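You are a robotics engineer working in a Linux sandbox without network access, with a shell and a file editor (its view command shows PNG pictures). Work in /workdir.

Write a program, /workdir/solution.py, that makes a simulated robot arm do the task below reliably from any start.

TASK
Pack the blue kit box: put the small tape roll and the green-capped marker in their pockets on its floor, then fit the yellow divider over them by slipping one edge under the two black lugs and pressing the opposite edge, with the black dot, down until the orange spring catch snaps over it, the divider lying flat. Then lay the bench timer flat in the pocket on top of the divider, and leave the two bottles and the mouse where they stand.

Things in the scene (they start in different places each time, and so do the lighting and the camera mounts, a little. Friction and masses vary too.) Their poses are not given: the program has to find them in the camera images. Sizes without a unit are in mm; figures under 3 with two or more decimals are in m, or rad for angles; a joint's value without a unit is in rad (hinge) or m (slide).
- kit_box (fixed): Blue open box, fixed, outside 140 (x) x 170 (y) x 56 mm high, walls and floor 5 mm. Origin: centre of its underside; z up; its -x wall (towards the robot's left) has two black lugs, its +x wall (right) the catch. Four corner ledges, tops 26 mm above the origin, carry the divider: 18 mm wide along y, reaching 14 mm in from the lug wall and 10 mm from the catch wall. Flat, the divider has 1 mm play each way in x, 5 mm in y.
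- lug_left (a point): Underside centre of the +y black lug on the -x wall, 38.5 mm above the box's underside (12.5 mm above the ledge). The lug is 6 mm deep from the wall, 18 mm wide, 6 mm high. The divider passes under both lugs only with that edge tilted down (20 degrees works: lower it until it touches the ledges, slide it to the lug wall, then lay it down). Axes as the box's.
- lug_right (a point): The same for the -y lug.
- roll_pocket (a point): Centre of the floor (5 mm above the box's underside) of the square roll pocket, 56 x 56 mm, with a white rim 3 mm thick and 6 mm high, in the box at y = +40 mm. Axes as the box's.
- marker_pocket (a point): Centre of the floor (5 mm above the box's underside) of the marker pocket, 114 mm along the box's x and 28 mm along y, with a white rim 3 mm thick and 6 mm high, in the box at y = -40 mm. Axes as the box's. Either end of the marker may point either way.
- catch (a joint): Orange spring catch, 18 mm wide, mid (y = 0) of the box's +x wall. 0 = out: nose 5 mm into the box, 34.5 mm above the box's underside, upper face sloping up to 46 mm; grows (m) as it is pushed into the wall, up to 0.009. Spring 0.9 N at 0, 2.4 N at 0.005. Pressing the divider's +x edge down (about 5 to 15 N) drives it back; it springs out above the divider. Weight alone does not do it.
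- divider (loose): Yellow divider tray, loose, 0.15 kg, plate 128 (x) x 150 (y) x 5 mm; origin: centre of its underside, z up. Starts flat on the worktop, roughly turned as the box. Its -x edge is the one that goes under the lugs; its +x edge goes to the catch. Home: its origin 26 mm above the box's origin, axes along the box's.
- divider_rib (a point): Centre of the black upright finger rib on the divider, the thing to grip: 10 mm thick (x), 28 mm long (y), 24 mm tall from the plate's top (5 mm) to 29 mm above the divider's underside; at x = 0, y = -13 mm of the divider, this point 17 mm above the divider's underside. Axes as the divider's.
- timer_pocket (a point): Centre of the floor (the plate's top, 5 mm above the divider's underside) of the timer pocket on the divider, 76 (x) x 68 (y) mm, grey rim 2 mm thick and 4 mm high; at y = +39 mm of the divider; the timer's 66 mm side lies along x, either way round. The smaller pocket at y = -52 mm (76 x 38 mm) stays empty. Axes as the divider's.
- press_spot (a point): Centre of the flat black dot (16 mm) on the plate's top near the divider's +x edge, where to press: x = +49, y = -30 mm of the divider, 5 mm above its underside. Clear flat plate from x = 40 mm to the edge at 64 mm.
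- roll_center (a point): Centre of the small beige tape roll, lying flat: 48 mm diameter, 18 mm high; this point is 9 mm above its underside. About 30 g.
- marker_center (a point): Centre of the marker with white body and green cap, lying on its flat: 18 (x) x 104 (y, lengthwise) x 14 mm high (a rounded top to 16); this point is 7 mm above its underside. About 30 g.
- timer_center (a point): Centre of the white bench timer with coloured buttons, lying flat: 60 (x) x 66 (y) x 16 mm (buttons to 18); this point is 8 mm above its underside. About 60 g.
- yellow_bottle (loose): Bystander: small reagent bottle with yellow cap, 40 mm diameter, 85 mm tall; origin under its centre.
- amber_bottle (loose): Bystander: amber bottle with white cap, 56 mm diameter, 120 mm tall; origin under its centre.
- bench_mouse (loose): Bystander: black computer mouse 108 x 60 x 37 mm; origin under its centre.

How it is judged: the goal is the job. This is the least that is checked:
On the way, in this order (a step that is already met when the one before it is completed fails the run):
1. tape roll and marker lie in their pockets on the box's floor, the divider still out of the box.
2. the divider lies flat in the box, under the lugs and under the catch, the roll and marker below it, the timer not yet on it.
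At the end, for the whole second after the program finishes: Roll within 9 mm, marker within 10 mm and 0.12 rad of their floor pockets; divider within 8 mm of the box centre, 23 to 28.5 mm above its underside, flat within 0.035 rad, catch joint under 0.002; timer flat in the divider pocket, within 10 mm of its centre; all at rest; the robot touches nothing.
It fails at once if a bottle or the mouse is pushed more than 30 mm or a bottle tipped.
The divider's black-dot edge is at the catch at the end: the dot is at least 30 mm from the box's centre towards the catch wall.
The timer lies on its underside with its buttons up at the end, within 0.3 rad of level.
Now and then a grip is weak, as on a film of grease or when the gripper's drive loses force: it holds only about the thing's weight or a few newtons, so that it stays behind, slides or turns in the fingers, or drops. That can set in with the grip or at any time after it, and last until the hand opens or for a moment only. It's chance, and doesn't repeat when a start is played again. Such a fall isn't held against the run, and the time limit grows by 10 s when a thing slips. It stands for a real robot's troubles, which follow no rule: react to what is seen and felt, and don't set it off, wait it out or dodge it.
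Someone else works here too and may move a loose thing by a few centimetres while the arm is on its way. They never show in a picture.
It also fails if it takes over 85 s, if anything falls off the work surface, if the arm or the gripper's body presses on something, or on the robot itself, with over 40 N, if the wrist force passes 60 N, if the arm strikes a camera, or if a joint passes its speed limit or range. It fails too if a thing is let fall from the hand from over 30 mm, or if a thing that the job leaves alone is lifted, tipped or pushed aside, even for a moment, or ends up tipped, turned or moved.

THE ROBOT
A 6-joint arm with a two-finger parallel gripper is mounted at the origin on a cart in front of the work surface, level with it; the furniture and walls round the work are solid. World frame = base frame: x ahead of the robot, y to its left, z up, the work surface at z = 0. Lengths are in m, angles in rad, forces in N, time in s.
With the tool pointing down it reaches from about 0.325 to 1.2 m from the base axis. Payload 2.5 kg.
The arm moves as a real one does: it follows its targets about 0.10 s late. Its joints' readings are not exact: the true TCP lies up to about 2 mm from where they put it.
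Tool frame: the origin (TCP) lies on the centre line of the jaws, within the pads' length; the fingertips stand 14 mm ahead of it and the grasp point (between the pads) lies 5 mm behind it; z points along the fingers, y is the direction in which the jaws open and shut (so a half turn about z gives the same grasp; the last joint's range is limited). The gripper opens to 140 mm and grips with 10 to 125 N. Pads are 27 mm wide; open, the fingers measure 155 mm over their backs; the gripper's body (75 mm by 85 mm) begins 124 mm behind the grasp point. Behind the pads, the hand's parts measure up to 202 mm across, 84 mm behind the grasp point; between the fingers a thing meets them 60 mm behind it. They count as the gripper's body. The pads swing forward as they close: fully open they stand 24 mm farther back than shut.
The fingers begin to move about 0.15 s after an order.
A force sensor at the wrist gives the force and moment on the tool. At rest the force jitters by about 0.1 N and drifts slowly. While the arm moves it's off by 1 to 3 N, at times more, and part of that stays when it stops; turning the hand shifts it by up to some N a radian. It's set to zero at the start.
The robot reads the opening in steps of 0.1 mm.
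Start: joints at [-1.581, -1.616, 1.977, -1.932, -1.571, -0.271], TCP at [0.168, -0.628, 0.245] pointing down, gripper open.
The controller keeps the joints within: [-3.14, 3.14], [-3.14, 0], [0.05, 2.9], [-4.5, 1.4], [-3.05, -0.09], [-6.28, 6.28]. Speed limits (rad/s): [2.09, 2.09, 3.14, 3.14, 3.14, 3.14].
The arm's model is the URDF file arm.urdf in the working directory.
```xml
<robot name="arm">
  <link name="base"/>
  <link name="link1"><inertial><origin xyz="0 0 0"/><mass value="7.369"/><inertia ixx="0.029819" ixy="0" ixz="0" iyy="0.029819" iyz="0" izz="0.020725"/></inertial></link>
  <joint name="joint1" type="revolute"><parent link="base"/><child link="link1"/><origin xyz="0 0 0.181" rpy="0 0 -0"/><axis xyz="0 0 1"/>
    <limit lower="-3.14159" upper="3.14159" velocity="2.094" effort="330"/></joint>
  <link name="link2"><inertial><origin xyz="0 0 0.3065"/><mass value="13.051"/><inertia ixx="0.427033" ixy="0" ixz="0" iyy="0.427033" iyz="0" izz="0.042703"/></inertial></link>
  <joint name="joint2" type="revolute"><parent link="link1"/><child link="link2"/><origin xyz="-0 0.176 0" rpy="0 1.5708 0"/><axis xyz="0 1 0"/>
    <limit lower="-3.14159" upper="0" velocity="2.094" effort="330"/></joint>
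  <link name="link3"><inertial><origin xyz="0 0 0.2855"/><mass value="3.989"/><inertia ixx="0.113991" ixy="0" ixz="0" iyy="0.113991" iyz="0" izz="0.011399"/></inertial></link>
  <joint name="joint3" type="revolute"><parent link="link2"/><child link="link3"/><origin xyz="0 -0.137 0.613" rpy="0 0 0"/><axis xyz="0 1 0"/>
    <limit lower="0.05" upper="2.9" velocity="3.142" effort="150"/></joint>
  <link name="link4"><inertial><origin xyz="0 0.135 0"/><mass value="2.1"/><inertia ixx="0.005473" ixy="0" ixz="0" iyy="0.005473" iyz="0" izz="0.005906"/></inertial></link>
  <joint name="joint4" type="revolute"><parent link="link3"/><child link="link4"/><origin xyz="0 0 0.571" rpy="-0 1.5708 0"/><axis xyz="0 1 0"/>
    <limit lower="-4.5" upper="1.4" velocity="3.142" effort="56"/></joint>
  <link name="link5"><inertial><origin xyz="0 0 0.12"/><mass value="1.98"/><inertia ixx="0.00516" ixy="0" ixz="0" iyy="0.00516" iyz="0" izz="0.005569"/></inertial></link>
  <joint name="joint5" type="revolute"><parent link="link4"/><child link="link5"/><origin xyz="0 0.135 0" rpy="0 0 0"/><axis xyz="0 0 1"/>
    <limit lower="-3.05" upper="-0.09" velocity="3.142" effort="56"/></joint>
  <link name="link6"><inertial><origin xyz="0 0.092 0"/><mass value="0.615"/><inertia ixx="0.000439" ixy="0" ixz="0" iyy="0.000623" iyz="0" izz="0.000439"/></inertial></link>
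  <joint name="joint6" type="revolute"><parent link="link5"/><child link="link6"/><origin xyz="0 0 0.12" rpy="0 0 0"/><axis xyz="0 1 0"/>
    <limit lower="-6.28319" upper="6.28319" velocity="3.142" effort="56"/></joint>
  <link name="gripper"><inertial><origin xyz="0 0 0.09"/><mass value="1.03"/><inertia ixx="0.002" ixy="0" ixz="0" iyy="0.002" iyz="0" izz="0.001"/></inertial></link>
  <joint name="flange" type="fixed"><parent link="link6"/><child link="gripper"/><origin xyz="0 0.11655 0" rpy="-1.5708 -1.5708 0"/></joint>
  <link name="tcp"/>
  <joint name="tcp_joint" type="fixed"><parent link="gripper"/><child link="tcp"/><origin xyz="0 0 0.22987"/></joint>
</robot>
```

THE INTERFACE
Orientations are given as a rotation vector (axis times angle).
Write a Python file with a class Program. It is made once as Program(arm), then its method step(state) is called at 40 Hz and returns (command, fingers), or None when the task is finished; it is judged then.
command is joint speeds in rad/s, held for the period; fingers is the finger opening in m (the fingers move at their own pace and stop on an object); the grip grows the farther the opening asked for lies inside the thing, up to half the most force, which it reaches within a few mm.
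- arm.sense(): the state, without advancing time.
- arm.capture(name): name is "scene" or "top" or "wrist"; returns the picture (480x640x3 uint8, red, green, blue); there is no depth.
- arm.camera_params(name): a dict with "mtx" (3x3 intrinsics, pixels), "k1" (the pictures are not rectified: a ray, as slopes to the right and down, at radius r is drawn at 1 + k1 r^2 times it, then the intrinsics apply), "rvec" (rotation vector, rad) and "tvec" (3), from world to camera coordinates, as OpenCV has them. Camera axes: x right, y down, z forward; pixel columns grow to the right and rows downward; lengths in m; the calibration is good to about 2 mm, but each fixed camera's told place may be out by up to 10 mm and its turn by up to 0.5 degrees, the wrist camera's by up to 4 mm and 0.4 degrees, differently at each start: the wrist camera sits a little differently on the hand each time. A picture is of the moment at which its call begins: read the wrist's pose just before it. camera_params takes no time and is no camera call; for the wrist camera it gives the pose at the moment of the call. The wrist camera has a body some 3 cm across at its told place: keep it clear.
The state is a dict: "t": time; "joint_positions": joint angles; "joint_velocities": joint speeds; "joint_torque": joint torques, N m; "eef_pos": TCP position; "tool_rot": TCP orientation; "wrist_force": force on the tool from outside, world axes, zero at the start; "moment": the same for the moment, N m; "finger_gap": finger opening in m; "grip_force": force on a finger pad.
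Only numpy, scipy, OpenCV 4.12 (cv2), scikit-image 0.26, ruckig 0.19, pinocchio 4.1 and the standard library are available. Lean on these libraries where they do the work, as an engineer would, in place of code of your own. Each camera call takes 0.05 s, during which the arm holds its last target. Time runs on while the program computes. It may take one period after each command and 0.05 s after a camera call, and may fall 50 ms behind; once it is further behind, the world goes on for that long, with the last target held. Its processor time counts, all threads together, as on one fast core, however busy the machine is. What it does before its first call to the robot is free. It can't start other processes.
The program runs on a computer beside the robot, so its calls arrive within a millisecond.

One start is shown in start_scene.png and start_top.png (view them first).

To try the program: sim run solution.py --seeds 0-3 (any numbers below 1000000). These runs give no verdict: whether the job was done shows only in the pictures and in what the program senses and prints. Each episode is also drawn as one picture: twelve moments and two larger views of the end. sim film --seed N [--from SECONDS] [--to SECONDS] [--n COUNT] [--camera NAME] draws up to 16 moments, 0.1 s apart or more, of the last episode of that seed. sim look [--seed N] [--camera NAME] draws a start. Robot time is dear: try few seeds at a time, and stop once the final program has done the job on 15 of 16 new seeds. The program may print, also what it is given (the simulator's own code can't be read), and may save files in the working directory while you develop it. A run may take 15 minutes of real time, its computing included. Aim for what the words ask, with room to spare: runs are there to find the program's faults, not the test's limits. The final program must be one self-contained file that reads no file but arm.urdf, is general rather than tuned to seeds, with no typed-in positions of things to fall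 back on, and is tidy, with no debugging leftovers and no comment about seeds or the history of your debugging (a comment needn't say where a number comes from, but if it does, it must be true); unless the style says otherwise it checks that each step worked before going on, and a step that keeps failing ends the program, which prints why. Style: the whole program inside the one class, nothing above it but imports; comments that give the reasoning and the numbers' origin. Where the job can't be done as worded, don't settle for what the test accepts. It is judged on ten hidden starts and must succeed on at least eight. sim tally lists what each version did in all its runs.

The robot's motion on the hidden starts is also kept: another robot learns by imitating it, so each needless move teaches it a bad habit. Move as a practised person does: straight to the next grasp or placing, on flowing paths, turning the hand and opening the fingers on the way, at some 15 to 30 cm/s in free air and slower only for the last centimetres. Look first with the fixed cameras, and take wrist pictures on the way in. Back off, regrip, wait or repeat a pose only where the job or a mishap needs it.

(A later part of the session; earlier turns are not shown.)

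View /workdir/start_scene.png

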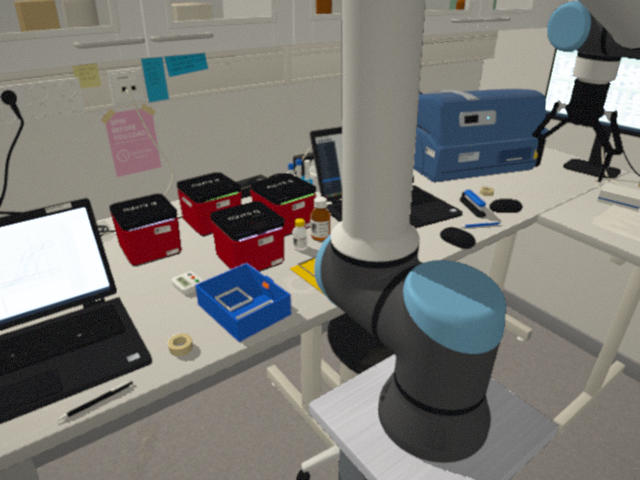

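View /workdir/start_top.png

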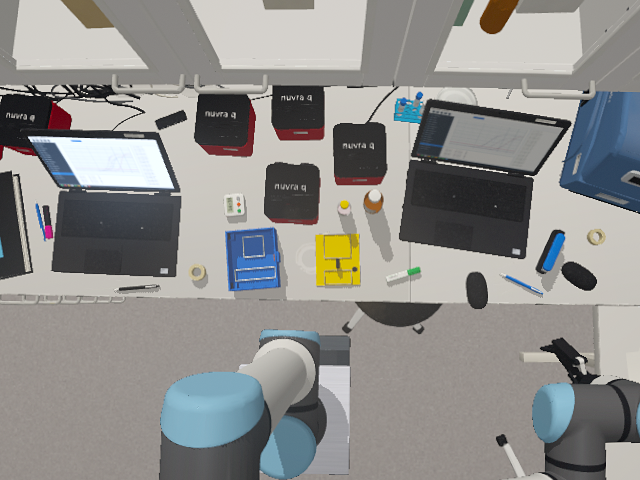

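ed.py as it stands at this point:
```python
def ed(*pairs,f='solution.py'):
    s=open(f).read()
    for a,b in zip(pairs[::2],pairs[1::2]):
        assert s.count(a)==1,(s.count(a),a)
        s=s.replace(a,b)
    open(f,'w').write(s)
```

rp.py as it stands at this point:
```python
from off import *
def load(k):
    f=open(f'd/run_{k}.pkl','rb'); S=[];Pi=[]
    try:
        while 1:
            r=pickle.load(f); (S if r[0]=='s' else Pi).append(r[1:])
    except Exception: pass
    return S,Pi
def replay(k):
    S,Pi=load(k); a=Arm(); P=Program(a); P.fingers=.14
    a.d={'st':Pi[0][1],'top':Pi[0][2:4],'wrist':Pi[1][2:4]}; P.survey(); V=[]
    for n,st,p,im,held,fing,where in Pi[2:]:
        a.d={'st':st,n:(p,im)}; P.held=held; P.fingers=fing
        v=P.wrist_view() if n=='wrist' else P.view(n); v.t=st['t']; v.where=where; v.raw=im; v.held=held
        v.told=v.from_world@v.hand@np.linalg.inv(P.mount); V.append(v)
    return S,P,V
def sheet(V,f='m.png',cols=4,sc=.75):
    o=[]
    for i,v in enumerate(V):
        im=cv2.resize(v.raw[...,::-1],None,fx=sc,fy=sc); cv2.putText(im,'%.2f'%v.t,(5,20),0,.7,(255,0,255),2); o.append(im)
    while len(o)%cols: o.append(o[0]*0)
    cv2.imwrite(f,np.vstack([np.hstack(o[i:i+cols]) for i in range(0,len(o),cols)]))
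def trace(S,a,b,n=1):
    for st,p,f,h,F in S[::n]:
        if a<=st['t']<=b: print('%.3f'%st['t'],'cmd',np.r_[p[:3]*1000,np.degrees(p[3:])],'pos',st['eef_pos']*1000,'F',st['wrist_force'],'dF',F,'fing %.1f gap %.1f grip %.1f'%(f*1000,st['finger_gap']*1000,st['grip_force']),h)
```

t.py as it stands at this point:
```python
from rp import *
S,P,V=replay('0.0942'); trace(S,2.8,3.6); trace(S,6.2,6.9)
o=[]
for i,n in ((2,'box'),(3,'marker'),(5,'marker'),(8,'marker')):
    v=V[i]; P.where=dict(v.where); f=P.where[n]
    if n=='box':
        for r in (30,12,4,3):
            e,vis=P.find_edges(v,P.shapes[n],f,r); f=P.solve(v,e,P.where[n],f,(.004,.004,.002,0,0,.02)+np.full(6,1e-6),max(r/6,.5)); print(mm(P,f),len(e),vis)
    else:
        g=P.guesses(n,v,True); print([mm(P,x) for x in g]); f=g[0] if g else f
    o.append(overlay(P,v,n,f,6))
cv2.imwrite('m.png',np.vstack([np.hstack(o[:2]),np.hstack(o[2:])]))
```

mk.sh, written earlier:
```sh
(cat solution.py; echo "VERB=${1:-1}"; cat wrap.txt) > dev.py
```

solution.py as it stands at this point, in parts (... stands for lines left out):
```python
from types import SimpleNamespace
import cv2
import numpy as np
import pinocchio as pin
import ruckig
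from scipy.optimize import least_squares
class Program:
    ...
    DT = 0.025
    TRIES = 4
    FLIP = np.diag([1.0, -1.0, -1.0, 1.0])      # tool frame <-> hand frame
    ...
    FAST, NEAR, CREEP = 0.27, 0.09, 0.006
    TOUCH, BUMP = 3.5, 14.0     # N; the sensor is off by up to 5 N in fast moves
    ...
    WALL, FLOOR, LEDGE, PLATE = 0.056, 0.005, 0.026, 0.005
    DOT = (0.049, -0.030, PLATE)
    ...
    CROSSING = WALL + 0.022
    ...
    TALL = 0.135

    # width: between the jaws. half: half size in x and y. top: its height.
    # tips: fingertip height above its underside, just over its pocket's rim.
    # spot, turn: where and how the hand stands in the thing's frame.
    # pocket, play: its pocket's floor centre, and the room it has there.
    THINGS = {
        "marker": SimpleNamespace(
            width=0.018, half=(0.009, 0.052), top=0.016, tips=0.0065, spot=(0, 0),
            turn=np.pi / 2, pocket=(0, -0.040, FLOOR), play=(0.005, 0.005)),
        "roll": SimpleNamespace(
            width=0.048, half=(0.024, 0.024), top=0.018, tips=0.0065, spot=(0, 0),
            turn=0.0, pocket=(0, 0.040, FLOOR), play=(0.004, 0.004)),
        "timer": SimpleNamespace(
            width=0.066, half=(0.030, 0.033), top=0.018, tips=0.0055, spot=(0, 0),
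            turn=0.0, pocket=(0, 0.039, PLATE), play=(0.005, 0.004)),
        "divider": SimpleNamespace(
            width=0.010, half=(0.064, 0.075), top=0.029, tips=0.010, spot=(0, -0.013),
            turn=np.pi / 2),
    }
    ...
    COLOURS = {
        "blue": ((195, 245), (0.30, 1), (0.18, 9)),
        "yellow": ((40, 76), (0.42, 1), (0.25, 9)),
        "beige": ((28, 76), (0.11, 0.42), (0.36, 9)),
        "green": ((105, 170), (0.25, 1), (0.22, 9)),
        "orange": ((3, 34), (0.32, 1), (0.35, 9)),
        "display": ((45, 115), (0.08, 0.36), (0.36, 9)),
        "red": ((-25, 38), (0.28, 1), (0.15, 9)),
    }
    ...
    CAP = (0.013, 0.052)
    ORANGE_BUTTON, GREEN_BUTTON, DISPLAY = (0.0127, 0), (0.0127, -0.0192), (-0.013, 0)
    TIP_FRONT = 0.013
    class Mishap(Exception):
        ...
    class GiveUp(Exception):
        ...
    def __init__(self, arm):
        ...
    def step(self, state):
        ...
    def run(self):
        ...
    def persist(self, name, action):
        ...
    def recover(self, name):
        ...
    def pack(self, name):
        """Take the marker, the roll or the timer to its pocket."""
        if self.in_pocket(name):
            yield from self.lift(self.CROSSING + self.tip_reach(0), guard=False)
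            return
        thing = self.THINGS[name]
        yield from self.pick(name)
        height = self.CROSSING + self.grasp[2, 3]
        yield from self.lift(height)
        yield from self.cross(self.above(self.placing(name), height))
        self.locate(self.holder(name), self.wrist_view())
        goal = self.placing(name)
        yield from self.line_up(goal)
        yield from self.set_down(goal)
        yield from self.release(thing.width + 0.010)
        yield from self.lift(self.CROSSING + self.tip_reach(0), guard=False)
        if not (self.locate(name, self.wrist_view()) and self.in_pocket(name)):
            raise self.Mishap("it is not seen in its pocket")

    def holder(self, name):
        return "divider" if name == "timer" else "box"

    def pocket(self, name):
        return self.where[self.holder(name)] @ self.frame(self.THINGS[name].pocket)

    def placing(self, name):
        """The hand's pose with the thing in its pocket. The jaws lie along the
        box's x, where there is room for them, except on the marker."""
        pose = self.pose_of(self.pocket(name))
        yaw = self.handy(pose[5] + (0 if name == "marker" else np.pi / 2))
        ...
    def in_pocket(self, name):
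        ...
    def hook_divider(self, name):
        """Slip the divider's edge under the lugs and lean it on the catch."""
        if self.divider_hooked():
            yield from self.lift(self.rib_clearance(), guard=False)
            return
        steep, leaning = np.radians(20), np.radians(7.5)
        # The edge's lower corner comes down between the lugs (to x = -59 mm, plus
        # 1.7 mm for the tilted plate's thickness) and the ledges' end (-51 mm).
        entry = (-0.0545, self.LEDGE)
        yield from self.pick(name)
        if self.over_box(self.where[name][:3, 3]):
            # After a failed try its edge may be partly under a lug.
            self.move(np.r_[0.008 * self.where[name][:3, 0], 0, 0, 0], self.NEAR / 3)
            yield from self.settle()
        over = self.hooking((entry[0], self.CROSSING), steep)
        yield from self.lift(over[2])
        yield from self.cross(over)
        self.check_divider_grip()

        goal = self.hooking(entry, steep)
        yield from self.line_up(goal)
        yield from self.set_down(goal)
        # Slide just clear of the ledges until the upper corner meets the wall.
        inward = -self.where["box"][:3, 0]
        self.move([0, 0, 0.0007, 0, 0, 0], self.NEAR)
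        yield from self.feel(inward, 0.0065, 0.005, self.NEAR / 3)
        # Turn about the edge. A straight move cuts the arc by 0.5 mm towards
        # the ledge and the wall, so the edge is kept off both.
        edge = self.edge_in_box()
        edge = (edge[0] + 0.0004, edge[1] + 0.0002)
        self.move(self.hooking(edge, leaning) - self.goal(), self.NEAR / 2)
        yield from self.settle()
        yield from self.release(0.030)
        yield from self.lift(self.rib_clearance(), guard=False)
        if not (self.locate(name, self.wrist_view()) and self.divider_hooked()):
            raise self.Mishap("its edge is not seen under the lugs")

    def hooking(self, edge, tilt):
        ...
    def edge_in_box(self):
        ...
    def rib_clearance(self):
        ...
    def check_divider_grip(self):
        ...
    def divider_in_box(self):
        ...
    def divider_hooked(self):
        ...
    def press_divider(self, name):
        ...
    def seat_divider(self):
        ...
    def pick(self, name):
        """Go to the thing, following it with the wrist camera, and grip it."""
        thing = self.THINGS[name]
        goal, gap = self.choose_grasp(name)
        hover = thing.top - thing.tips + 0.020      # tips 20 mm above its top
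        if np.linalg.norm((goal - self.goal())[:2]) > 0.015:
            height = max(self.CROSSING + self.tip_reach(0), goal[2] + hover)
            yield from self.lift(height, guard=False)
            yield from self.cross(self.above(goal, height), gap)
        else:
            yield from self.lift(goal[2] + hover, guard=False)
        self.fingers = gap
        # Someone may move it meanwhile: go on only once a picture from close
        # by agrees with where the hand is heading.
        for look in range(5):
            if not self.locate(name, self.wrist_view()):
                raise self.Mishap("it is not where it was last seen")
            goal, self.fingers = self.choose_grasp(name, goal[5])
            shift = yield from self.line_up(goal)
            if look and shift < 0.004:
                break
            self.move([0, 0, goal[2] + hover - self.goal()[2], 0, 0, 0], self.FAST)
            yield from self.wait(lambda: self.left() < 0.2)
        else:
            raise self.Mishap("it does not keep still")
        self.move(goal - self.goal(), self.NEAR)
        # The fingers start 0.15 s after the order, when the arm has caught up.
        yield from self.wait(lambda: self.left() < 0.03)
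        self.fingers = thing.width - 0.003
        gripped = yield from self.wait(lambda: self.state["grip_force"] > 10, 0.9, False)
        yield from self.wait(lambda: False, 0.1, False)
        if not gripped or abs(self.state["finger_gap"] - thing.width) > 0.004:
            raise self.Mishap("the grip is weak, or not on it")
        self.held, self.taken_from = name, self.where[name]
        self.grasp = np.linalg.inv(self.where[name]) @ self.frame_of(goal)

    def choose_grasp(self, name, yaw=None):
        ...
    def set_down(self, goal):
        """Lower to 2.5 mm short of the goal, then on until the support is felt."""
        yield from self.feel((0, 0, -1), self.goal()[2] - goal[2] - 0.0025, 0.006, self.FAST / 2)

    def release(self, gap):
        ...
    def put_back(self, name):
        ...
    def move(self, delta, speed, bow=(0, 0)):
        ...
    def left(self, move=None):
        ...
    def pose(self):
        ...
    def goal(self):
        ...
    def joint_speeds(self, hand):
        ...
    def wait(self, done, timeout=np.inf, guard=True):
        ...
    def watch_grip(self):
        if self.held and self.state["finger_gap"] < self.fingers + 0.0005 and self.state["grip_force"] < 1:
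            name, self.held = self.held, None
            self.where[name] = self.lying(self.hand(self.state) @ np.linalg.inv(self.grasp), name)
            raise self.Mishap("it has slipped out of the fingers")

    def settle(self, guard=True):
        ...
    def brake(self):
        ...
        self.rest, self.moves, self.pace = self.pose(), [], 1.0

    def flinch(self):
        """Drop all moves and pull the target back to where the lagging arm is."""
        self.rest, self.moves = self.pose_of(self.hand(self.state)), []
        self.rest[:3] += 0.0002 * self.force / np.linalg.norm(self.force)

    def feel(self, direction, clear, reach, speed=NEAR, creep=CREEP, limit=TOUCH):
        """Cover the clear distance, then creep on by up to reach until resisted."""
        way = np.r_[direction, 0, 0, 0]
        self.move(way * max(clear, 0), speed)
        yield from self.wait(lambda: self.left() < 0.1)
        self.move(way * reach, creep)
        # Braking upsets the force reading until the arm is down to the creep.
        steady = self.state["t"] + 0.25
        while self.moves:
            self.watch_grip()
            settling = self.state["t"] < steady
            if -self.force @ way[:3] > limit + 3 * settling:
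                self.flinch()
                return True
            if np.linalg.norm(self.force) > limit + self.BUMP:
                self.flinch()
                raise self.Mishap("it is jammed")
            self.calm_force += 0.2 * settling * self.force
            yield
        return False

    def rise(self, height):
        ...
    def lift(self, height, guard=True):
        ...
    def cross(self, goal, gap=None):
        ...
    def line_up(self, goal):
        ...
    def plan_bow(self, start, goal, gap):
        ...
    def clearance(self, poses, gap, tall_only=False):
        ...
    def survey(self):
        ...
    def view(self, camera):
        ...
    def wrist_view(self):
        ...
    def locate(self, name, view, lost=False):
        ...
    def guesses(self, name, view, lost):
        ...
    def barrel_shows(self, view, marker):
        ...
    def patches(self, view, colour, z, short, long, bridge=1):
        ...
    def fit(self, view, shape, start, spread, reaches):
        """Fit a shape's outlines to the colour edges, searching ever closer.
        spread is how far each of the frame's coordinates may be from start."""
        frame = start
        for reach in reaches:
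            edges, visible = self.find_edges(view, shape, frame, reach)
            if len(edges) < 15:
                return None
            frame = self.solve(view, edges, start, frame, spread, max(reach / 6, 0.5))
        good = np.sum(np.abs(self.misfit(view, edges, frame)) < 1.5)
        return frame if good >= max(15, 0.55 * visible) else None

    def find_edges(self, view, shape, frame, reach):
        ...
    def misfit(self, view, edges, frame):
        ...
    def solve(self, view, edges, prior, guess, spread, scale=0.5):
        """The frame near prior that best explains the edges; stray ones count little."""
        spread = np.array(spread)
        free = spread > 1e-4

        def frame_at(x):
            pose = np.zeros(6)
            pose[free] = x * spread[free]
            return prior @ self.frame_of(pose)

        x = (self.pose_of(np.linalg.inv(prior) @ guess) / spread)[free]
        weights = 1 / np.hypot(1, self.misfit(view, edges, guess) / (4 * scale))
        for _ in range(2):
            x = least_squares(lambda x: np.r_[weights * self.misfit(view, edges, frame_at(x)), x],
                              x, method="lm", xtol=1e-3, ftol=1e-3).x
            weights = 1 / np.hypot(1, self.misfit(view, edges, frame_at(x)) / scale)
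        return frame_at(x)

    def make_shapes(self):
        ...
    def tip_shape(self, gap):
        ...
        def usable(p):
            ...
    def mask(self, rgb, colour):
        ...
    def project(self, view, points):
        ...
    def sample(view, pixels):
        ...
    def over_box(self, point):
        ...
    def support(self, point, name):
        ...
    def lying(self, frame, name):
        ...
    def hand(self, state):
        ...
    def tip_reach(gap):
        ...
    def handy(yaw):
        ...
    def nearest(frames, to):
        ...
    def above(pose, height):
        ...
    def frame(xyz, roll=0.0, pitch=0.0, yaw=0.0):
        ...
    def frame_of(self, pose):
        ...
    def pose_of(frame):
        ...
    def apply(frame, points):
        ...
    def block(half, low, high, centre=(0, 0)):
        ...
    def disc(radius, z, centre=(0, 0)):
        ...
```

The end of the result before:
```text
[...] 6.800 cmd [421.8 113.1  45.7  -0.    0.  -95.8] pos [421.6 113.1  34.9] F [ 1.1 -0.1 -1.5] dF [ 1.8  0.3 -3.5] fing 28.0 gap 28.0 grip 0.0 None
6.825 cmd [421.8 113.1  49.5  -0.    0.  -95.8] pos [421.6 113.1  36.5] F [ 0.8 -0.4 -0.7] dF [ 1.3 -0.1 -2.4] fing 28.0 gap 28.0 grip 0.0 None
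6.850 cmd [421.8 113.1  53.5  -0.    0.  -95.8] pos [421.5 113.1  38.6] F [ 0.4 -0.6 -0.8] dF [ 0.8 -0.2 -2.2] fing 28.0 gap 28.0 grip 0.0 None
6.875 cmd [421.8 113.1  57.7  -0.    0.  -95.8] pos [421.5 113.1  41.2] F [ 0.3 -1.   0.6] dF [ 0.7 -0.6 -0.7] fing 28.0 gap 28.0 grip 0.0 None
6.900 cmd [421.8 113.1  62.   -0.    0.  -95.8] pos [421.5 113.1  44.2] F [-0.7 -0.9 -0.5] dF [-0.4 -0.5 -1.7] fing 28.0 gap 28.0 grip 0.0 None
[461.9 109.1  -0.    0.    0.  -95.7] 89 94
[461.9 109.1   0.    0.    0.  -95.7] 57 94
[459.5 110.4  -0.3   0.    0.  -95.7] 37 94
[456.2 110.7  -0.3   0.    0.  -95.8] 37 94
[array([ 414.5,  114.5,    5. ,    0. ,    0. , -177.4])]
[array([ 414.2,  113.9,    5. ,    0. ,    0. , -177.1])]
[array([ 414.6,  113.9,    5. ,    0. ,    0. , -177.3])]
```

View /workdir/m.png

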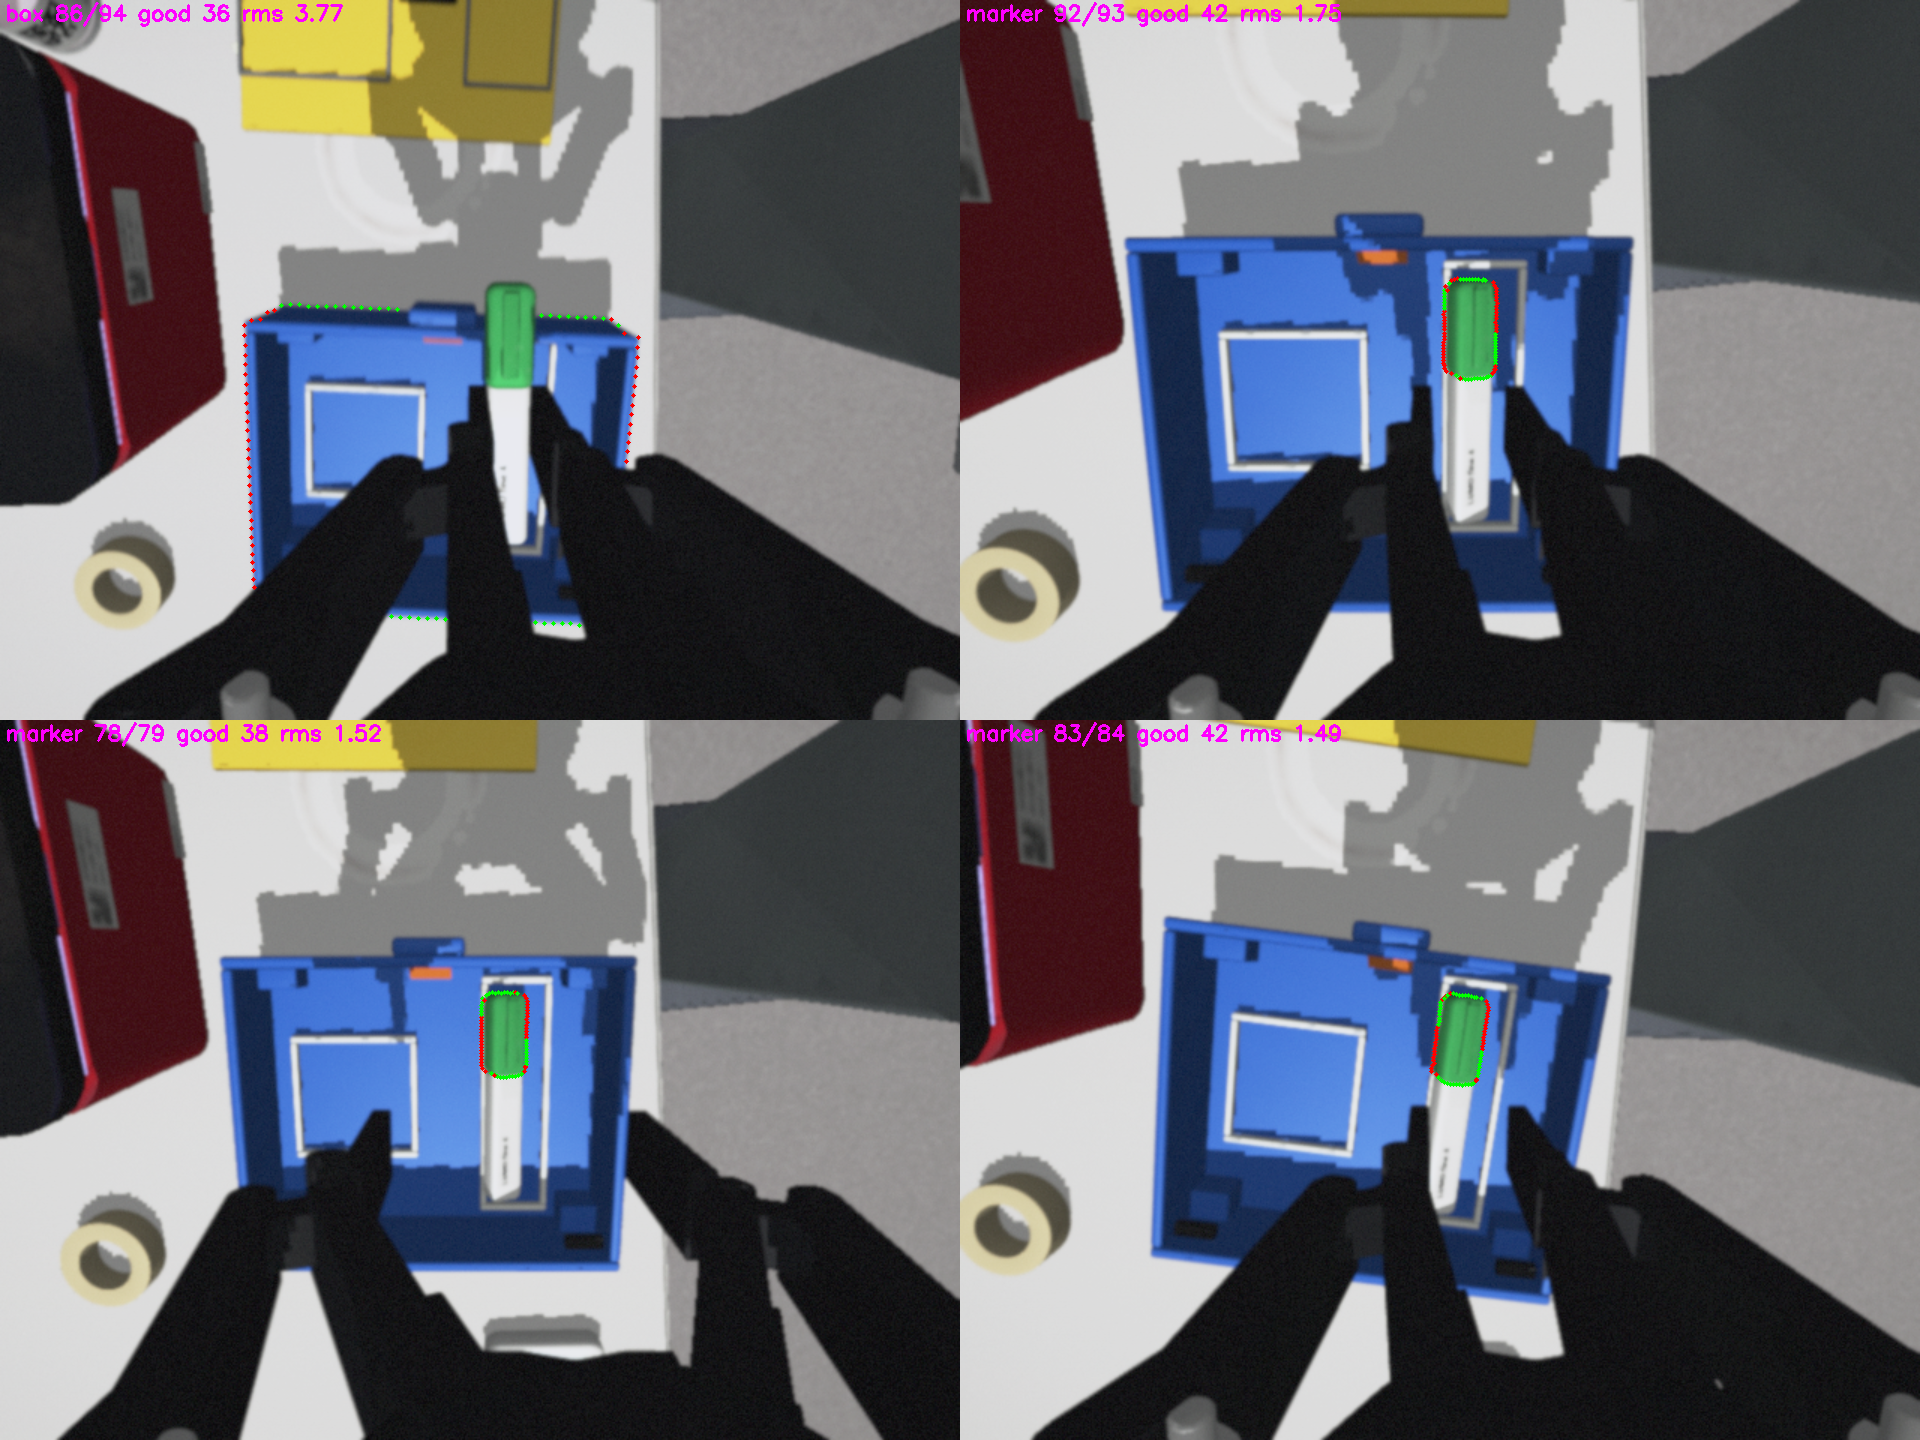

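```bash
cd /workdir; python3 - <<'E'
from ed import ed
ed('''            x = least_squares(lambda x: np.r_[weights * self.misfit(view, edges, frame_at(x)), x],
                              x, method="lm", xtol=1e-3, ftol=1e-3).x
''','''            x = x + least_squares(
                lambda step: np.r_[weights * self.misfit(view, edges, frame_at(x + step)), x + step],
                np.zeros_like(x), method="lm", xtol=1e-3, ftol=1e-3).x
''',
'width=0.018, half','width=0.016, half',
'''        self.locate(self.holder(name), self.wrist_view())
''','''        if not self.locate_holder(name):
            yield from self.settle()
            if not self.locate_holder(name):
                raise self.Mishap("its pocket is not seen")
''',
'''    def holder(self, name):
        return "divider" if name == "timer" else "box"

    def pocket(self, name):
        return self.where[self.holder(name)] @ self.frame(self.THINGS[name].pocket)
''','''    def locate_holder(self, name):
        """Look at what has the thing's pocket. The latched divider needs no new
        look: it was measured when it was pressed home, and cannot have moved."""
        return name == "timer" or self.locate("box", self.wrist_view())

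    def pocket(self, name):
        return self.where["divider" if name == "timer" else "box"] @ self.frame(self.THINGS[name].pocket)
''',
'''        self.fingers = thing.width - 0.003
''','''        self.fingers = thing.width - 0.0015
''',
'''        self.held, self.taken_from = name''','''        # The grip grows by about 28 N per mm. The light things get a light one,
        # so that they give way in the fingers if they meet a rim.
        self.fingers = self.state["finger_gap"] - (0.0014 if name == "divider" else 0.0008)
        self.held, self.taken_from = name''',
'self.fingers + 0.0005 and','self.fingers + 0.0003 and',
'''        """Lower to 2.5 mm short of the goal, then on until the support is felt."""
        yield from self.feel((0, 0, -1), self.goal()[2] - goal[2] - 0.0025, 0.006, self.FAST / 2)
''','''        """Lower, slowly past the height of the rims, until the support is felt."""
        self.move([0, 0, min(goal[2] + 0.010 - self.goal()[2], 0), 0, 0, 0], self.FAST)
        yield from self.wait(lambda: self.left() < 0.12)
        yield from self.feel((0, 0, -1), self.goal()[2] - goal[2] - 0.0025, 0.006)
''',
'0.0065, 0.005, self.NEAR / 3)','0.0065, 0.005)',
'reach, speed=NEAR, creep','reach, creep',
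'''        self.move(way * max(clear, 0), speed)
''','''        self.move(way * max(clear, 0), self.NEAR / 3)
''')
E
cat > t.py <<'E'
from rp import *
from scipy.optimize import least_squares
np.set_printoptions(precision=2)
S,P,V=replay('0.0942'); print(mm(P,P.mount))
for i,v in enumerate(V):
    if v.hand is None: continue
    P.where=dict(v.where); print(i,P.locate('box',v),mm(P,P.where['box']),P.locate('marker',v),mm(P,P.where['marker']))
    f=P.where['marker']; e,vis=P.find_edges(v,P.shapes['marker'],f,3); m=P.misfit(v,e,f)
    if len(e): print('    ',len(e),vis,np.array([np.median(m[k]) for k in (e[:,0]<-.008,e[:,0]>.008,(e[:,1]<.0131)&(abs(e[:,0])<.005),(e[:,1]>.0519)&(abs(e[:,0])<.005))]))
E
python3 t.py 2>/dev/null
```

```text
[-3.19 -1.18 -0.63 -0.   -0.   -0.06]
0 False [461.93 109.09   0.     0.     0.   -95.75] True [ 414.73 -334.4     0.      0.      0.   -158.69]
     71 67 [-0.11 -0.02  1.76  0.47]
1 False [461.93 109.09   0.     0.     0.   -95.75] True [ 414.57 -335.87    0.      0.      0.   -158.61]
     82 85 [-0.16 -0.14  0.5   0.27]
2 True [453.21 111.42   0.     0.     0.   -95.7 ] False [ 414.58 -335.87    0.      0.      0.   -158.61]
3 True [453.47 110.88   0.     0.     0.   -95.55] True [418.99 113.9    5.     0.    -0.   173.71]
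     93 93 [-4.2  -1.16 -0.29 -0.19]
4 True [453.28 110.84   0.     0.     0.   -95.54] True [418.35 113.79   5.     0.    -0.   174.59]
     82 82 [-3.78 -0.69 -0.13 -0.03]
5 True [453.34 110.73   0.     0.     0.   -95.64] True [418.59 113.75   5.     0.    -0.   174.01]
     79 79 [-3.78 -1.14 -0.18  0.06]
6 True [452.67 110.24   0.     0.     0.   -95.66] True [417.66 113.23   5.     0.    -0.   174.86]
     53 53 [-2.41 -1.   -0.11  0.01]
7 True [452.68 110.24   0.     0.     0.   -95.66] True [417.6  113.21   5.     0.    -0.   174.81]
     53 53 [-2.4  -0.9  -0.08 -0.01]
8 True [453.28 110.82   0.     0.     0.   -95.59] False [ 414.53  113.34    5.      0.      0.   -178.3 ]
     74 84 [-2.82 -1.63 -0.67  0.53]
9 True [453.42 110.82   0.     0.     0.   -95.56] False [ 414.53  113.34    5.      0.      0.   -178.3 ]
     76 90 [-2.91 -1.61 -0.8   0.6 ]
10 True [453.33 110.77   0.     0.     0.   -95.6 ] True [418.71 113.66   5.     0.    -0.   173.68]
     79 79 [-3.72 -1.09 -0.24 -0.05]
11 True [452.61 110.13   0.     0.     0.   -95.64] True [418.03 113.04   5.     0.    -0.   173.62]
     53 53 [-2.89 -0.83 -0.19 -0.15]
12 True [461.88 117.63   0.     0.     0.   -95.86] True [426.94 117.52   5.     0.    -0.   177.27]
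     20 20 [-0.65 -0.61 -0.07  0.17]
13 True [452.62 110.12   0.     0.     0.   -95.64] True [417.97 113.04   5.     0.    -0.   173.66]
     53 53 [-2.91 -0.79 -0.16 -0.14]
14 True [452.64 110.12   0.     0.     0.   -95.69] True [417.94 113.08   5.     0.    -0.   173.74]
     53 53 [-2.92 -0.81 -0.14 -0.17]
15 True [452.62 110.12   0.     0.     0.   -95.65] True [418.06 113.05   5.     0.    -0.   173.48]
     53 53 [-2.95 -0.75 -0.22 -0.18]
16 True [452.62 110.13   0.     0.     0.   -95.64] True [417.79 113.1    5.     0.    -0.   174.13]
     53 53 [-2.87 -0.85 -0.13 -0.19]
17 True [461.85 117.74   0.     0.     0.   -95.74] True [427.01 117.47   5.     0.    -0.   177.14]
     20 20 [-0.64 -0.61 -0.09  0.19]
18 True [452.62 110.12   0.     0.     0.   -95.64] True [417.92 113.06   5.     0.    -0.   173.88]
     53 53 [-2.87 -0.85 -0.16 -0.13]
19 True [452.64 110.11   0.     0.     0.   -95.68] True [417.97 113.07   5.     0.    -0.   173.7 ]
     53 53 [-2.89 -0.82 -0.19 -0.21]
20 True [452.62 110.12   0.     0.     0.   -95.65] True [418.04 113.05   5.     0.    -0.   173.49]
     53 53 [-2.92 -0.75 -0.2  -0.18]
```

```bash
cd /workdir; python3 - <<'E'
from ed import ed
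ed('''        good = np.sum(np.abs(self.misfit(view, edges, frame)) < 1.5)
''','''        # A thing lying a little askew on a rim is still within 3 pixels.
        good = np.sum(np.abs(self.misfit(view, edges, frame)) < 3)
''','0.55 * visible','0.6 * visible')
E
sh mk.sh; sim run dev.py --seeds 2
```

```text
seed 2: ran (22.67 s)
  peaks (forces smoothed over 0.04 s; joint_speed as a share of its limit): {'wrist_N': 6.89, 'joint_speed': 0.51}; upsets: ['roll was moved 19 mm at 8.3 s']
  printed:
    log 0.0942
       [1.82] locate marker True [414.7, -334.4, 0.0, 0.0, 0.0, -158.7] inbox 
       [2.33] locate marker True [414.6, -335.9, 0.0, 0.0, 0.0, -158.8] inbox 
       [3.33] picked marker gap 15.9 F 38 mount [-3.2, -1.1, -0.5, -0.0, -0.0, -0.0]
       [5.58] locate box True [453.2, 111.4, 0.0, 0.0, 0.0, -95.7] inbox 
       [7.05] feel True F [-1.2  0.4  4.6] obj [-0.0, -40.0, 5.3, -0.0, 0.0, -90.0] 
       [7.60] locate marker True [413.2, 115.4, 5.0, 0.0, -0.0, 174.3] inbox [0.1, -40.1, 5.0, 0.0, 0.0, -89.9]
       [7.60] bow [-0.01019106  0.03452741]
       [9.32] locate roll True [651.9, 172.2, 0.0, 0.0, -0.0, 5.7] inbox 
       [12.07] locate roll True [651.4, 173.9, 0.0, 0.0, 0.0, -8.3] inbox 
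    13.7 s, roll: the grip is weak, or not on it
       [14.03] locate roll True [651.5, 173.9, 0.0, 0.0, 0.0, -1.8] inbox 
       [14.38] locate roll True [651.4, 173.9, 0.0, 0.0, 0.0, -2.2] inbox 
       [14.50] locate roll True [651.4, 173.9, 0.0, 0.0, 0.0, -2.2] inbox 
    16.1 s, roll: the grip is weak, or not on it
       [16.45] locate roll True [651.5, 173.8, 0.0, 0.0, 0.0, -2.3] inbox 
       [16.80] locate roll True [651.4, 173.9, 0.0, 0.0, 0.0, -1.6] inbox 
       [16.93] locate roll True [651.4, 173.8, 0.0, 0.0, 0.0, -1.5] inbox 
    18.6 s, roll: the grip is weak, or not on it
       [18.90] locate roll True [651.5, 173.7, 0.0, 0.0, 0.0, -1.6] inbox 
       [19.25] locate roll True [651.4, 173.8, 0.0, 0.0, 0.0, -0.9] inbox 
       [19.38] locate roll True [651.3, 173.7, 0.0, 0.0, 0.0, -1.9] inbox 
    21.0 s, roll: the grip is weak, or not on it
       [21.32] locate roll True [651.5, 173.8, 0.0, 0.0, 0.0, -0.4] inbox 
    Stopped at 21.3 s: the roll went wrong 4 times
seed 2 drawn, picture: /workdir/pics/film_18_2.png
1 run
```

```bash
cd /workdir; cat > t.py <<'E'
from rp import *
S,P,V=replay('0.0942'); trace(S,7.5,13.7,4); sheet(V[3:7],cols=2,sc=1)
E
python3 t.py
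```

View /workdir/m.png

```text
7.550 cmd [413.3 115.4  56.9   0.    0.  -95.7] pos [413.  115.4  38.6] F [ 0.3 -0.8 -0.7] dF [ 0.6 -0.1 -0.6] fing 26.0 gap 26.1 grip 0.0 None
7.700 cmd [413.5 115.6  74.5   0.    0.  -95.6] pos [413.8 115.4  59.4] F [ 0.1 -0.3 -1.2] dF [ 0.1  0.5 -1.3] fing 26.0 gap 26.1 grip 0.0 None
7.800 cmd [415.9 118.1  86.9   0.    0.  -93.9] pos [413.5 115.7  72. ] F [-1.6 -1.1  0.8] dF [-1.3 -0.3  1.4] fing 26.0 gap 26.1 grip 0.0 None
7.900 cmd [422.  124.4  91.6   0.    0.  -89.7] pos [416.  118.   84.6] F [-2.8 -2.7  1.3] dF [-2.  -1.5  1.3] fing 72.0 gap 26.1 grip 0.0 None
8.000 cmd [432.2 134.   92.    0.    0.  -82.7] pos [421.7 123.6  90.8] F [-1.1 -1.   2.2] dF [0.1 0.5 1.8] fing 72.0 gap 26.1 grip 0.0 None
8.100 cmd [445.3 145.2  92.    0.    0.  -73.9] pos [431.  132.6  92.1] F [ 0.9 -1.1  3.2] dF [2.2 0.1 2.3] fing 72.0 gap 42.1 grip 0.0 None
8.200 cmd [459.3 155.5  92.    0.    0.  -64.8] pos [443.4 143.3  92.2] F [-0.1 -1.2  0.9] dF [ 0.7 -0.  -0.3] fing 72.0 gap 67.1 grip 0.0 None
8.300 cmd [473.7 164.5  92.    0.    0.  -55.7] pos [457.2 153.7  92.1] F [-0.7  1.1  0.3] dF [ 0.1  1.9 -0.6] fing 72.0 gap 71.9 grip 0.0 None
8.400 cmd [488.4 172.3  92.    0.    0.  -46.6] pos [471.5 163.   92.1] F [ 1.3  0.7 -0.3] dF [ 1.9  0.9 -0.8] fing 72.0 gap 72.0 grip 0.0 None
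8.500 cmd [503.5 178.9  92.    0.    0.  -37.5] pos [486.1 171.   92.1] F [ 0.8 -1.1 -0.5] dF [ 0.6 -0.6 -0.9] fing 72.0 gap 72.0 grip 0.0 None
8.600 cmd [519.  184.1  92.    0.    0.  -28.4] pos [501.2 177.7  92.1] F [ 1.4  0.9 -1.9] dF [ 0.9  1.2 -1.9] fing 72.0 gap 72.0 grip 0.0 None
8.700 cmd [534.8 188.2  92.    0.    0.  -19.3] pos [516.6 183.2  92.1] F [ 1.   1.1 -0.6] dF [ 0.4  0.9 -0.3] fing 72.0 gap 72.0 grip 0.0 None
8.800 cmd [551.  190.9  92.    0.    0.  -10.2] pos [532.4 187.4  92.1] F [0.1 1.3 1.4] dF [-0.7  0.9  2. ] fing 72.0 gap 72.0 grip 0.0 None
8.900 cmd [567.6 192.4  92.    0.    0.   -1.1] pos [548.5 190.4  92.1] F [-0.2  2.6  0.9] dF [-0.5  2.   1.3] fing 72.0 gap 72.0 grip 0.0 None
9.000 cmd [584.6 192.7  92.    0.    0.    8. ] pos [565.1 192.1  92.1] F [-3.1  2.1  0.3] dF [-3.   1.1  0.5] fing 72.0 gap 72.0 grip 0.0 None
9.100 cmd [601.9 191.7  92.    0.    0.   17.1] pos [582.  192.5  92.1] F [-1.4  1.1 -0. ] dF [-0.8  0.1  0.1] fing 72.0 gap 72.0 grip 0.0 None
9.200 cmd [619.1 189.5  92.    0.    0.   25.9] pos [599.2 191.8  92.1] F [ 1.   3.4 -2.8] dF [ 1.5  2.3 -2.5] fing 72.0 gap 72.0 grip 0.0 None
9.300 cmd [633.  186.9  92.    0.    0.   33. ] pos [616.3 189.8  92.1] F [ 0.6  1.7 -0.1] dF [0.8 0.1 0.8] fing 72.0 gap 72.0 grip 0.0 None
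9.450 cmd [641.9 184.9  92.    0.    0.   37. ] pos [633.1 186.9  92.1] F [-1.1  2.7  0.3] dF [-1.   0.7  0.7] fing 72.0 gap 72.0 grip 0.0 None
9.550 cmd [645.5 183.8  92.    0.    0.   36.5] pos [640.5 185.2  92. ] F [ 0.2  2.2 -0.8] dF [ 0.5  0.3 -0.4] fing 72.0 gap 72.0 grip 0.0 None
9.650 cmd [646.1 183.2  92.    0.    0.   32.5] pos [644.8 184.   92. ] F [0.1 1.2 0.4] dF [ 0.4 -0.5  0.8] fing 72.0 gap 72.0 grip 0.0 None
9.750 cmd [646.4 182.7  92.    0.    0.   28. ] pos [646.  183.3  92. ] F [-0.7  1.6 -0.3] dF [-0.3 -0.2 -0.1] fing 72.0 gap 72.0 grip 0.0 None
9.850 cmd [646.6 182.2  92.    0.    0.   23.4] pos [646.3 182.8  92. ] F [-0.9  2.4 -0.3] dF [-0.4  0.8  0. ] fing 72.0 gap 72.0 grip 0.0 None
9.950 cmd [646.9 181.7  92.    0.    0.   18.9] pos [646.6 182.3  92. ] F [-1.1  1.7 -0.2] dF [-0.3 -0.1  0. ] fing 72.0 gap 72.0 grip 0.0 None
10.050 cmd [647.2 181.2  92.    0.    0.   14.3] pos [646.9 181.8  92. ] F [-0.7  2.3  1.1] dF [0.3 0.4 1. ] fing 72.0 gap 72.0 grip 0.0 None
10.150 cmd [647.4 180.7  92.    0.    0.    9.8] pos [647.1 181.3  92. ] F [-1.1  2.1 -0.4] dF [-0.3  0.3 -0.6] fing 72.0 gap 72.0 grip 0.0 None
10.250 cmd [647.7 180.2  92.    0.    0.    5.2] pos [647.4 180.8  92. ] F [-0.7  0.7  0.2] dF [ 0.2 -1.1  0.1] fing 72.0 gap 72.0 grip 0.0 None
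10.350 cmd [648.  179.7  92.    0.    0.    0.7] pos [647.7 180.3  92. ] F [-0.6  1.8 -0.3] dF [ 0.   0.2 -0.2] fing 72.0 gap 72.0 grip 0.0 None
10.450 cmd [648.3 179.2  92.    0.    0.   -3.9] pos [647.9 179.8  92. ] F [-0.7  2.1 -0. ] dF [0.1 0.4 0. ] fing 72.0 gap 72.0 grip 0.0 None
10.550 cmd [648.5 178.7  92.    0.    0.   -8.4] pos [648.2 179.2  92. ] F [ 0.1  2.3 -0.5] dF [ 0.8  0.5 -0.4] fing 72.0 gap 72.0 grip 0.0 None
10.650 cmd [648.8 178.1  92.    0.    0.  -13. ] pos [648.5 178.7  92. ] F [ 0.6  2.2 -0.9] dF [ 1.2  0.3 -0.6] fing 72.0 gap 72.0 grip 0.0 None
10.750 cmd [649.1 177.6  92.    0.    0.  -17.5] pos [648.8 178.2  92. ] F [ 0.4  2.1 -0.2] dF [ 0.6 -0.1  0.1] fing 72.0 gap 72.0 grip 0.0 None
10.850 cmd [649.3 177.1  92.    0.    0.  -22.1] pos [649.  177.7  92. ] F [-0.4  1.   0.3] dF [-0.2 -1.   0.5] fing 72.0 gap 72.0 grip 0.0 None
10.950 cmd [649.6 176.6  92.    0.    0.  -26.6] pos [649.3 177.2  92. ] F [0.3 1.  0.4] dF [ 0.5 -0.7  0.2] fing 72.0 gap 72.0 grip 0.0 None
11.050 cmd [649.9 176.1  92.    0.    0.  -31.2] pos [649.6 176.7  92. ] F [-0.1  2.   1.2] dF [0.1 0.4 0.9] fing 72.0 gap 72.0 grip 0.0 None
11.150 cmd [650.1 175.6  92.    0.    0.  -35.7] pos [649.8 176.2  92. ] F [-0.3  1.8 -0.2] dF [-0.1  0.2 -0.6] fing 72.0 gap 72.0 grip 0.0 None
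11.250 cmd [650.4 175.1  92.    0.    0.  -40.3] pos [650.1 175.7  92. ] F [-0.7  1.  -0.1] dF [-0.6 -0.5 -0.5] fing 72.0 gap 72.0 grip 0.0 None
11.350 cmd [650.7 174.6  92.    0.    0.  -44.8] pos [650.4 175.2  92. ] F [-0.8  0.7 -0.8] dF [-0.5 -0.7 -1.1] fing 72.0 gap 72.0 grip 0.0 None
11.450 cmd [650.9 174.1  92.    0.    0.  -49.4] pos [650.6 174.7  92. ] F [0.4 0.9 0.7] dF [ 0.5 -0.2  0.5] fing 72.0 gap 72.0 grip 0.0 None
11.550 cmd [651.2 173.6  92.    0.    0.  -53.9] pos [650.9 174.1  92. ] F [0.4 0.6 0.6] dF [ 0.4 -0.4  0.5] fing 72.0 gap 72.0 grip 0.0 None
11.650 cmd [651.5 173.   92.    0.    0.  -58.5] pos [651.2 173.6  92. ] F [ 0.2  0.  -0.4] dF [ 0.1 -0.8 -0.3] fing 72.0 gap 72.0 grip 0.0 None
11.750 cmd [651.7 172.6  90.    0.    0.  -62.8] pos [651.5 173.1  91.9] F [0.8 1.  0.7] dF [0.7 0.1 0.8] fing 72.0 gap 72.0 grip 0.0 None
11.850 cmd [651.9 172.3  81.5   0.    0.  -65.3] pos [651.9 172.7  90.2] F [ 0.8 -1.   1.8] dF [ 0.7 -1.6  1.5] fing 72.0 gap 72.0 grip 0.0 None
11.950 cmd [651.9 172.2  68.3   0.    0.  -65.7] pos [652.2 172.4  82.8] F [0.7 0.1 3.1] dF [ 0.5 -0.2  2.3] fing 72.0 gap 72.0 grip 0.0 None
12.050 cmd [651.9 172.2  56.4   0.    0.  -65.7] pos [652.1 172.3  70.5] F [ 0.2 -0.   0.3] dF [-0.  -0.3 -0.7] fing 72.0 gap 72.0 grip 0.0 None
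12.200 cmd [651.7 173.   49.9   0.    0.  -65.7] pos [651.6 172.3  56.3] F [ 0.7 -0.7  0.5] dF [ 0.4 -1.1  0.1] fing 72.0 gap 72.0 grip 0.0 None
12.300 cmd [651.4 173.9  43.2   0.    0.  -65.7] pos [651.7 172.9  50.7] F [ 0.4 -0.2  0.6] dF [-0.1 -0.1  0.2] fing 72.0 gap 72.0 grip 0.0 None
12.400 cmd [651.4 173.9  34.3   0.    0.  -65.7] pos [651.6 173.7  44.2] F [0.  0.9 1.1] dF [-0.4  0.9  0.7] fing 72.0 gap 72.0 grip 0.0 None
12.500 cmd [651.4 173.9  25.4   0.    0.  -65.7] pos [651.5 173.9  35.7] F [ 0.7 -1.4 -0. ] dF [ 0.4 -1.5 -0.5] fing 72.0 gap 72.0 grip 0.0 None
12.600 cmd [651.4 173.9  19.6   0.    0.  -65.7] pos [651.4 173.9  26.9] F [-0.5 -0.6 -0.6] dF [-0.9 -0.4 -0.8] fing 72.0 gap 72.0 grip 0.0 None
12.700 cmd [651.4 173.9  18.8   0.    0.  -65.7] pos [651.2 173.9  20.7] F [ 0.2 -0.7  0.1] dF [-0.  -0.4 -0. ] fing 46.5 gap 72.0 grip 0.0 None
12.800 cmd [651.4 173.9  18.8   0.    0.  -65.7] pos [651.2 173.9  18.9] F [ 0.3  0.5 -0.1] dF [-0.1  0.7 -0.1] fing 46.5 gap 72.0 grip 0.0 None
12.900 cmd [651.4 173.9  18.8   0.    0.  -65.7] pos [651.4 173.9  18.7] F [-0.1  0.2  0. ] dF [-0.3  0.2 -0. ] fing 46.5 gap 62.1 grip 0.0 None
13.000 cmd [651.4 173.9  18.8   0.    0.  -65.7] pos [651.5 173.9  18.8] F [-0.2 -0.1  2.1] dF [-0.4 -0.1  1.8] fing 46.5 gap 46.8 grip 6.7 None
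13.100 cmd [651.4 173.9  18.8   0.    0.  -65.7] pos [651.5 173.9  18.9] F [-0.2  0.1  1.3] dF [-0.2  0.1  0.6] fing 46.5 gap 46.8 grip 7.1 None
13.200 cmd [651.4 173.9  18.8   0.    0.  -65.7] pos [651.5 173.9  18.9] F [-0.1  0.2  1.1] dF [-0.1  0.1  0.2] fing 46.5 gap 46.8 grip 7.1 None
13.300 cmd [651.4 173.9  18.8   0.    0.  -65.7] pos [651.5 173.9  18.9] F [-0.3  0.1  1.2] dF [-0.2 -0.   0.2] fing 46.5 gap 46.8 grip 7.1 None
13.400 cmd [651.4 173.9  18.8   0.    0.  -65.7] pos [651.5 173.9  18.9] F [-0.2 -0.   1.4] dF [-0.  -0.1  0.4] fing 46.5 gap 46.8 grip 7.1 None
13.500 cmd [651.4 173.9  18.8   0.    0.  -65.7] pos [651.5 173.9  18.9] F [-0.1  0.   1.2] dF [ 0.  -0.   0.1] fing 46.5 gap 46.8 grip 7.1 None
13.600 cmd [651.4 173.9  18.8   0.    0.  -65.7] pos [651.5 173.9  18.9] F [-0.3 -0.   1.3] dF [-0.2 -0.1  0.2] fing 46.5 gap 46.8 grip 7.1 None
13.700 cmd [651.4 173.9  18.8   0.    0.  -65.7] pos [651.5 173.9  18.9] F [-0.2 -0.   1. ] dF [-0.1 -0.1 -0.1] fing 46.5 gap 46.8 grip 7.1 None
```

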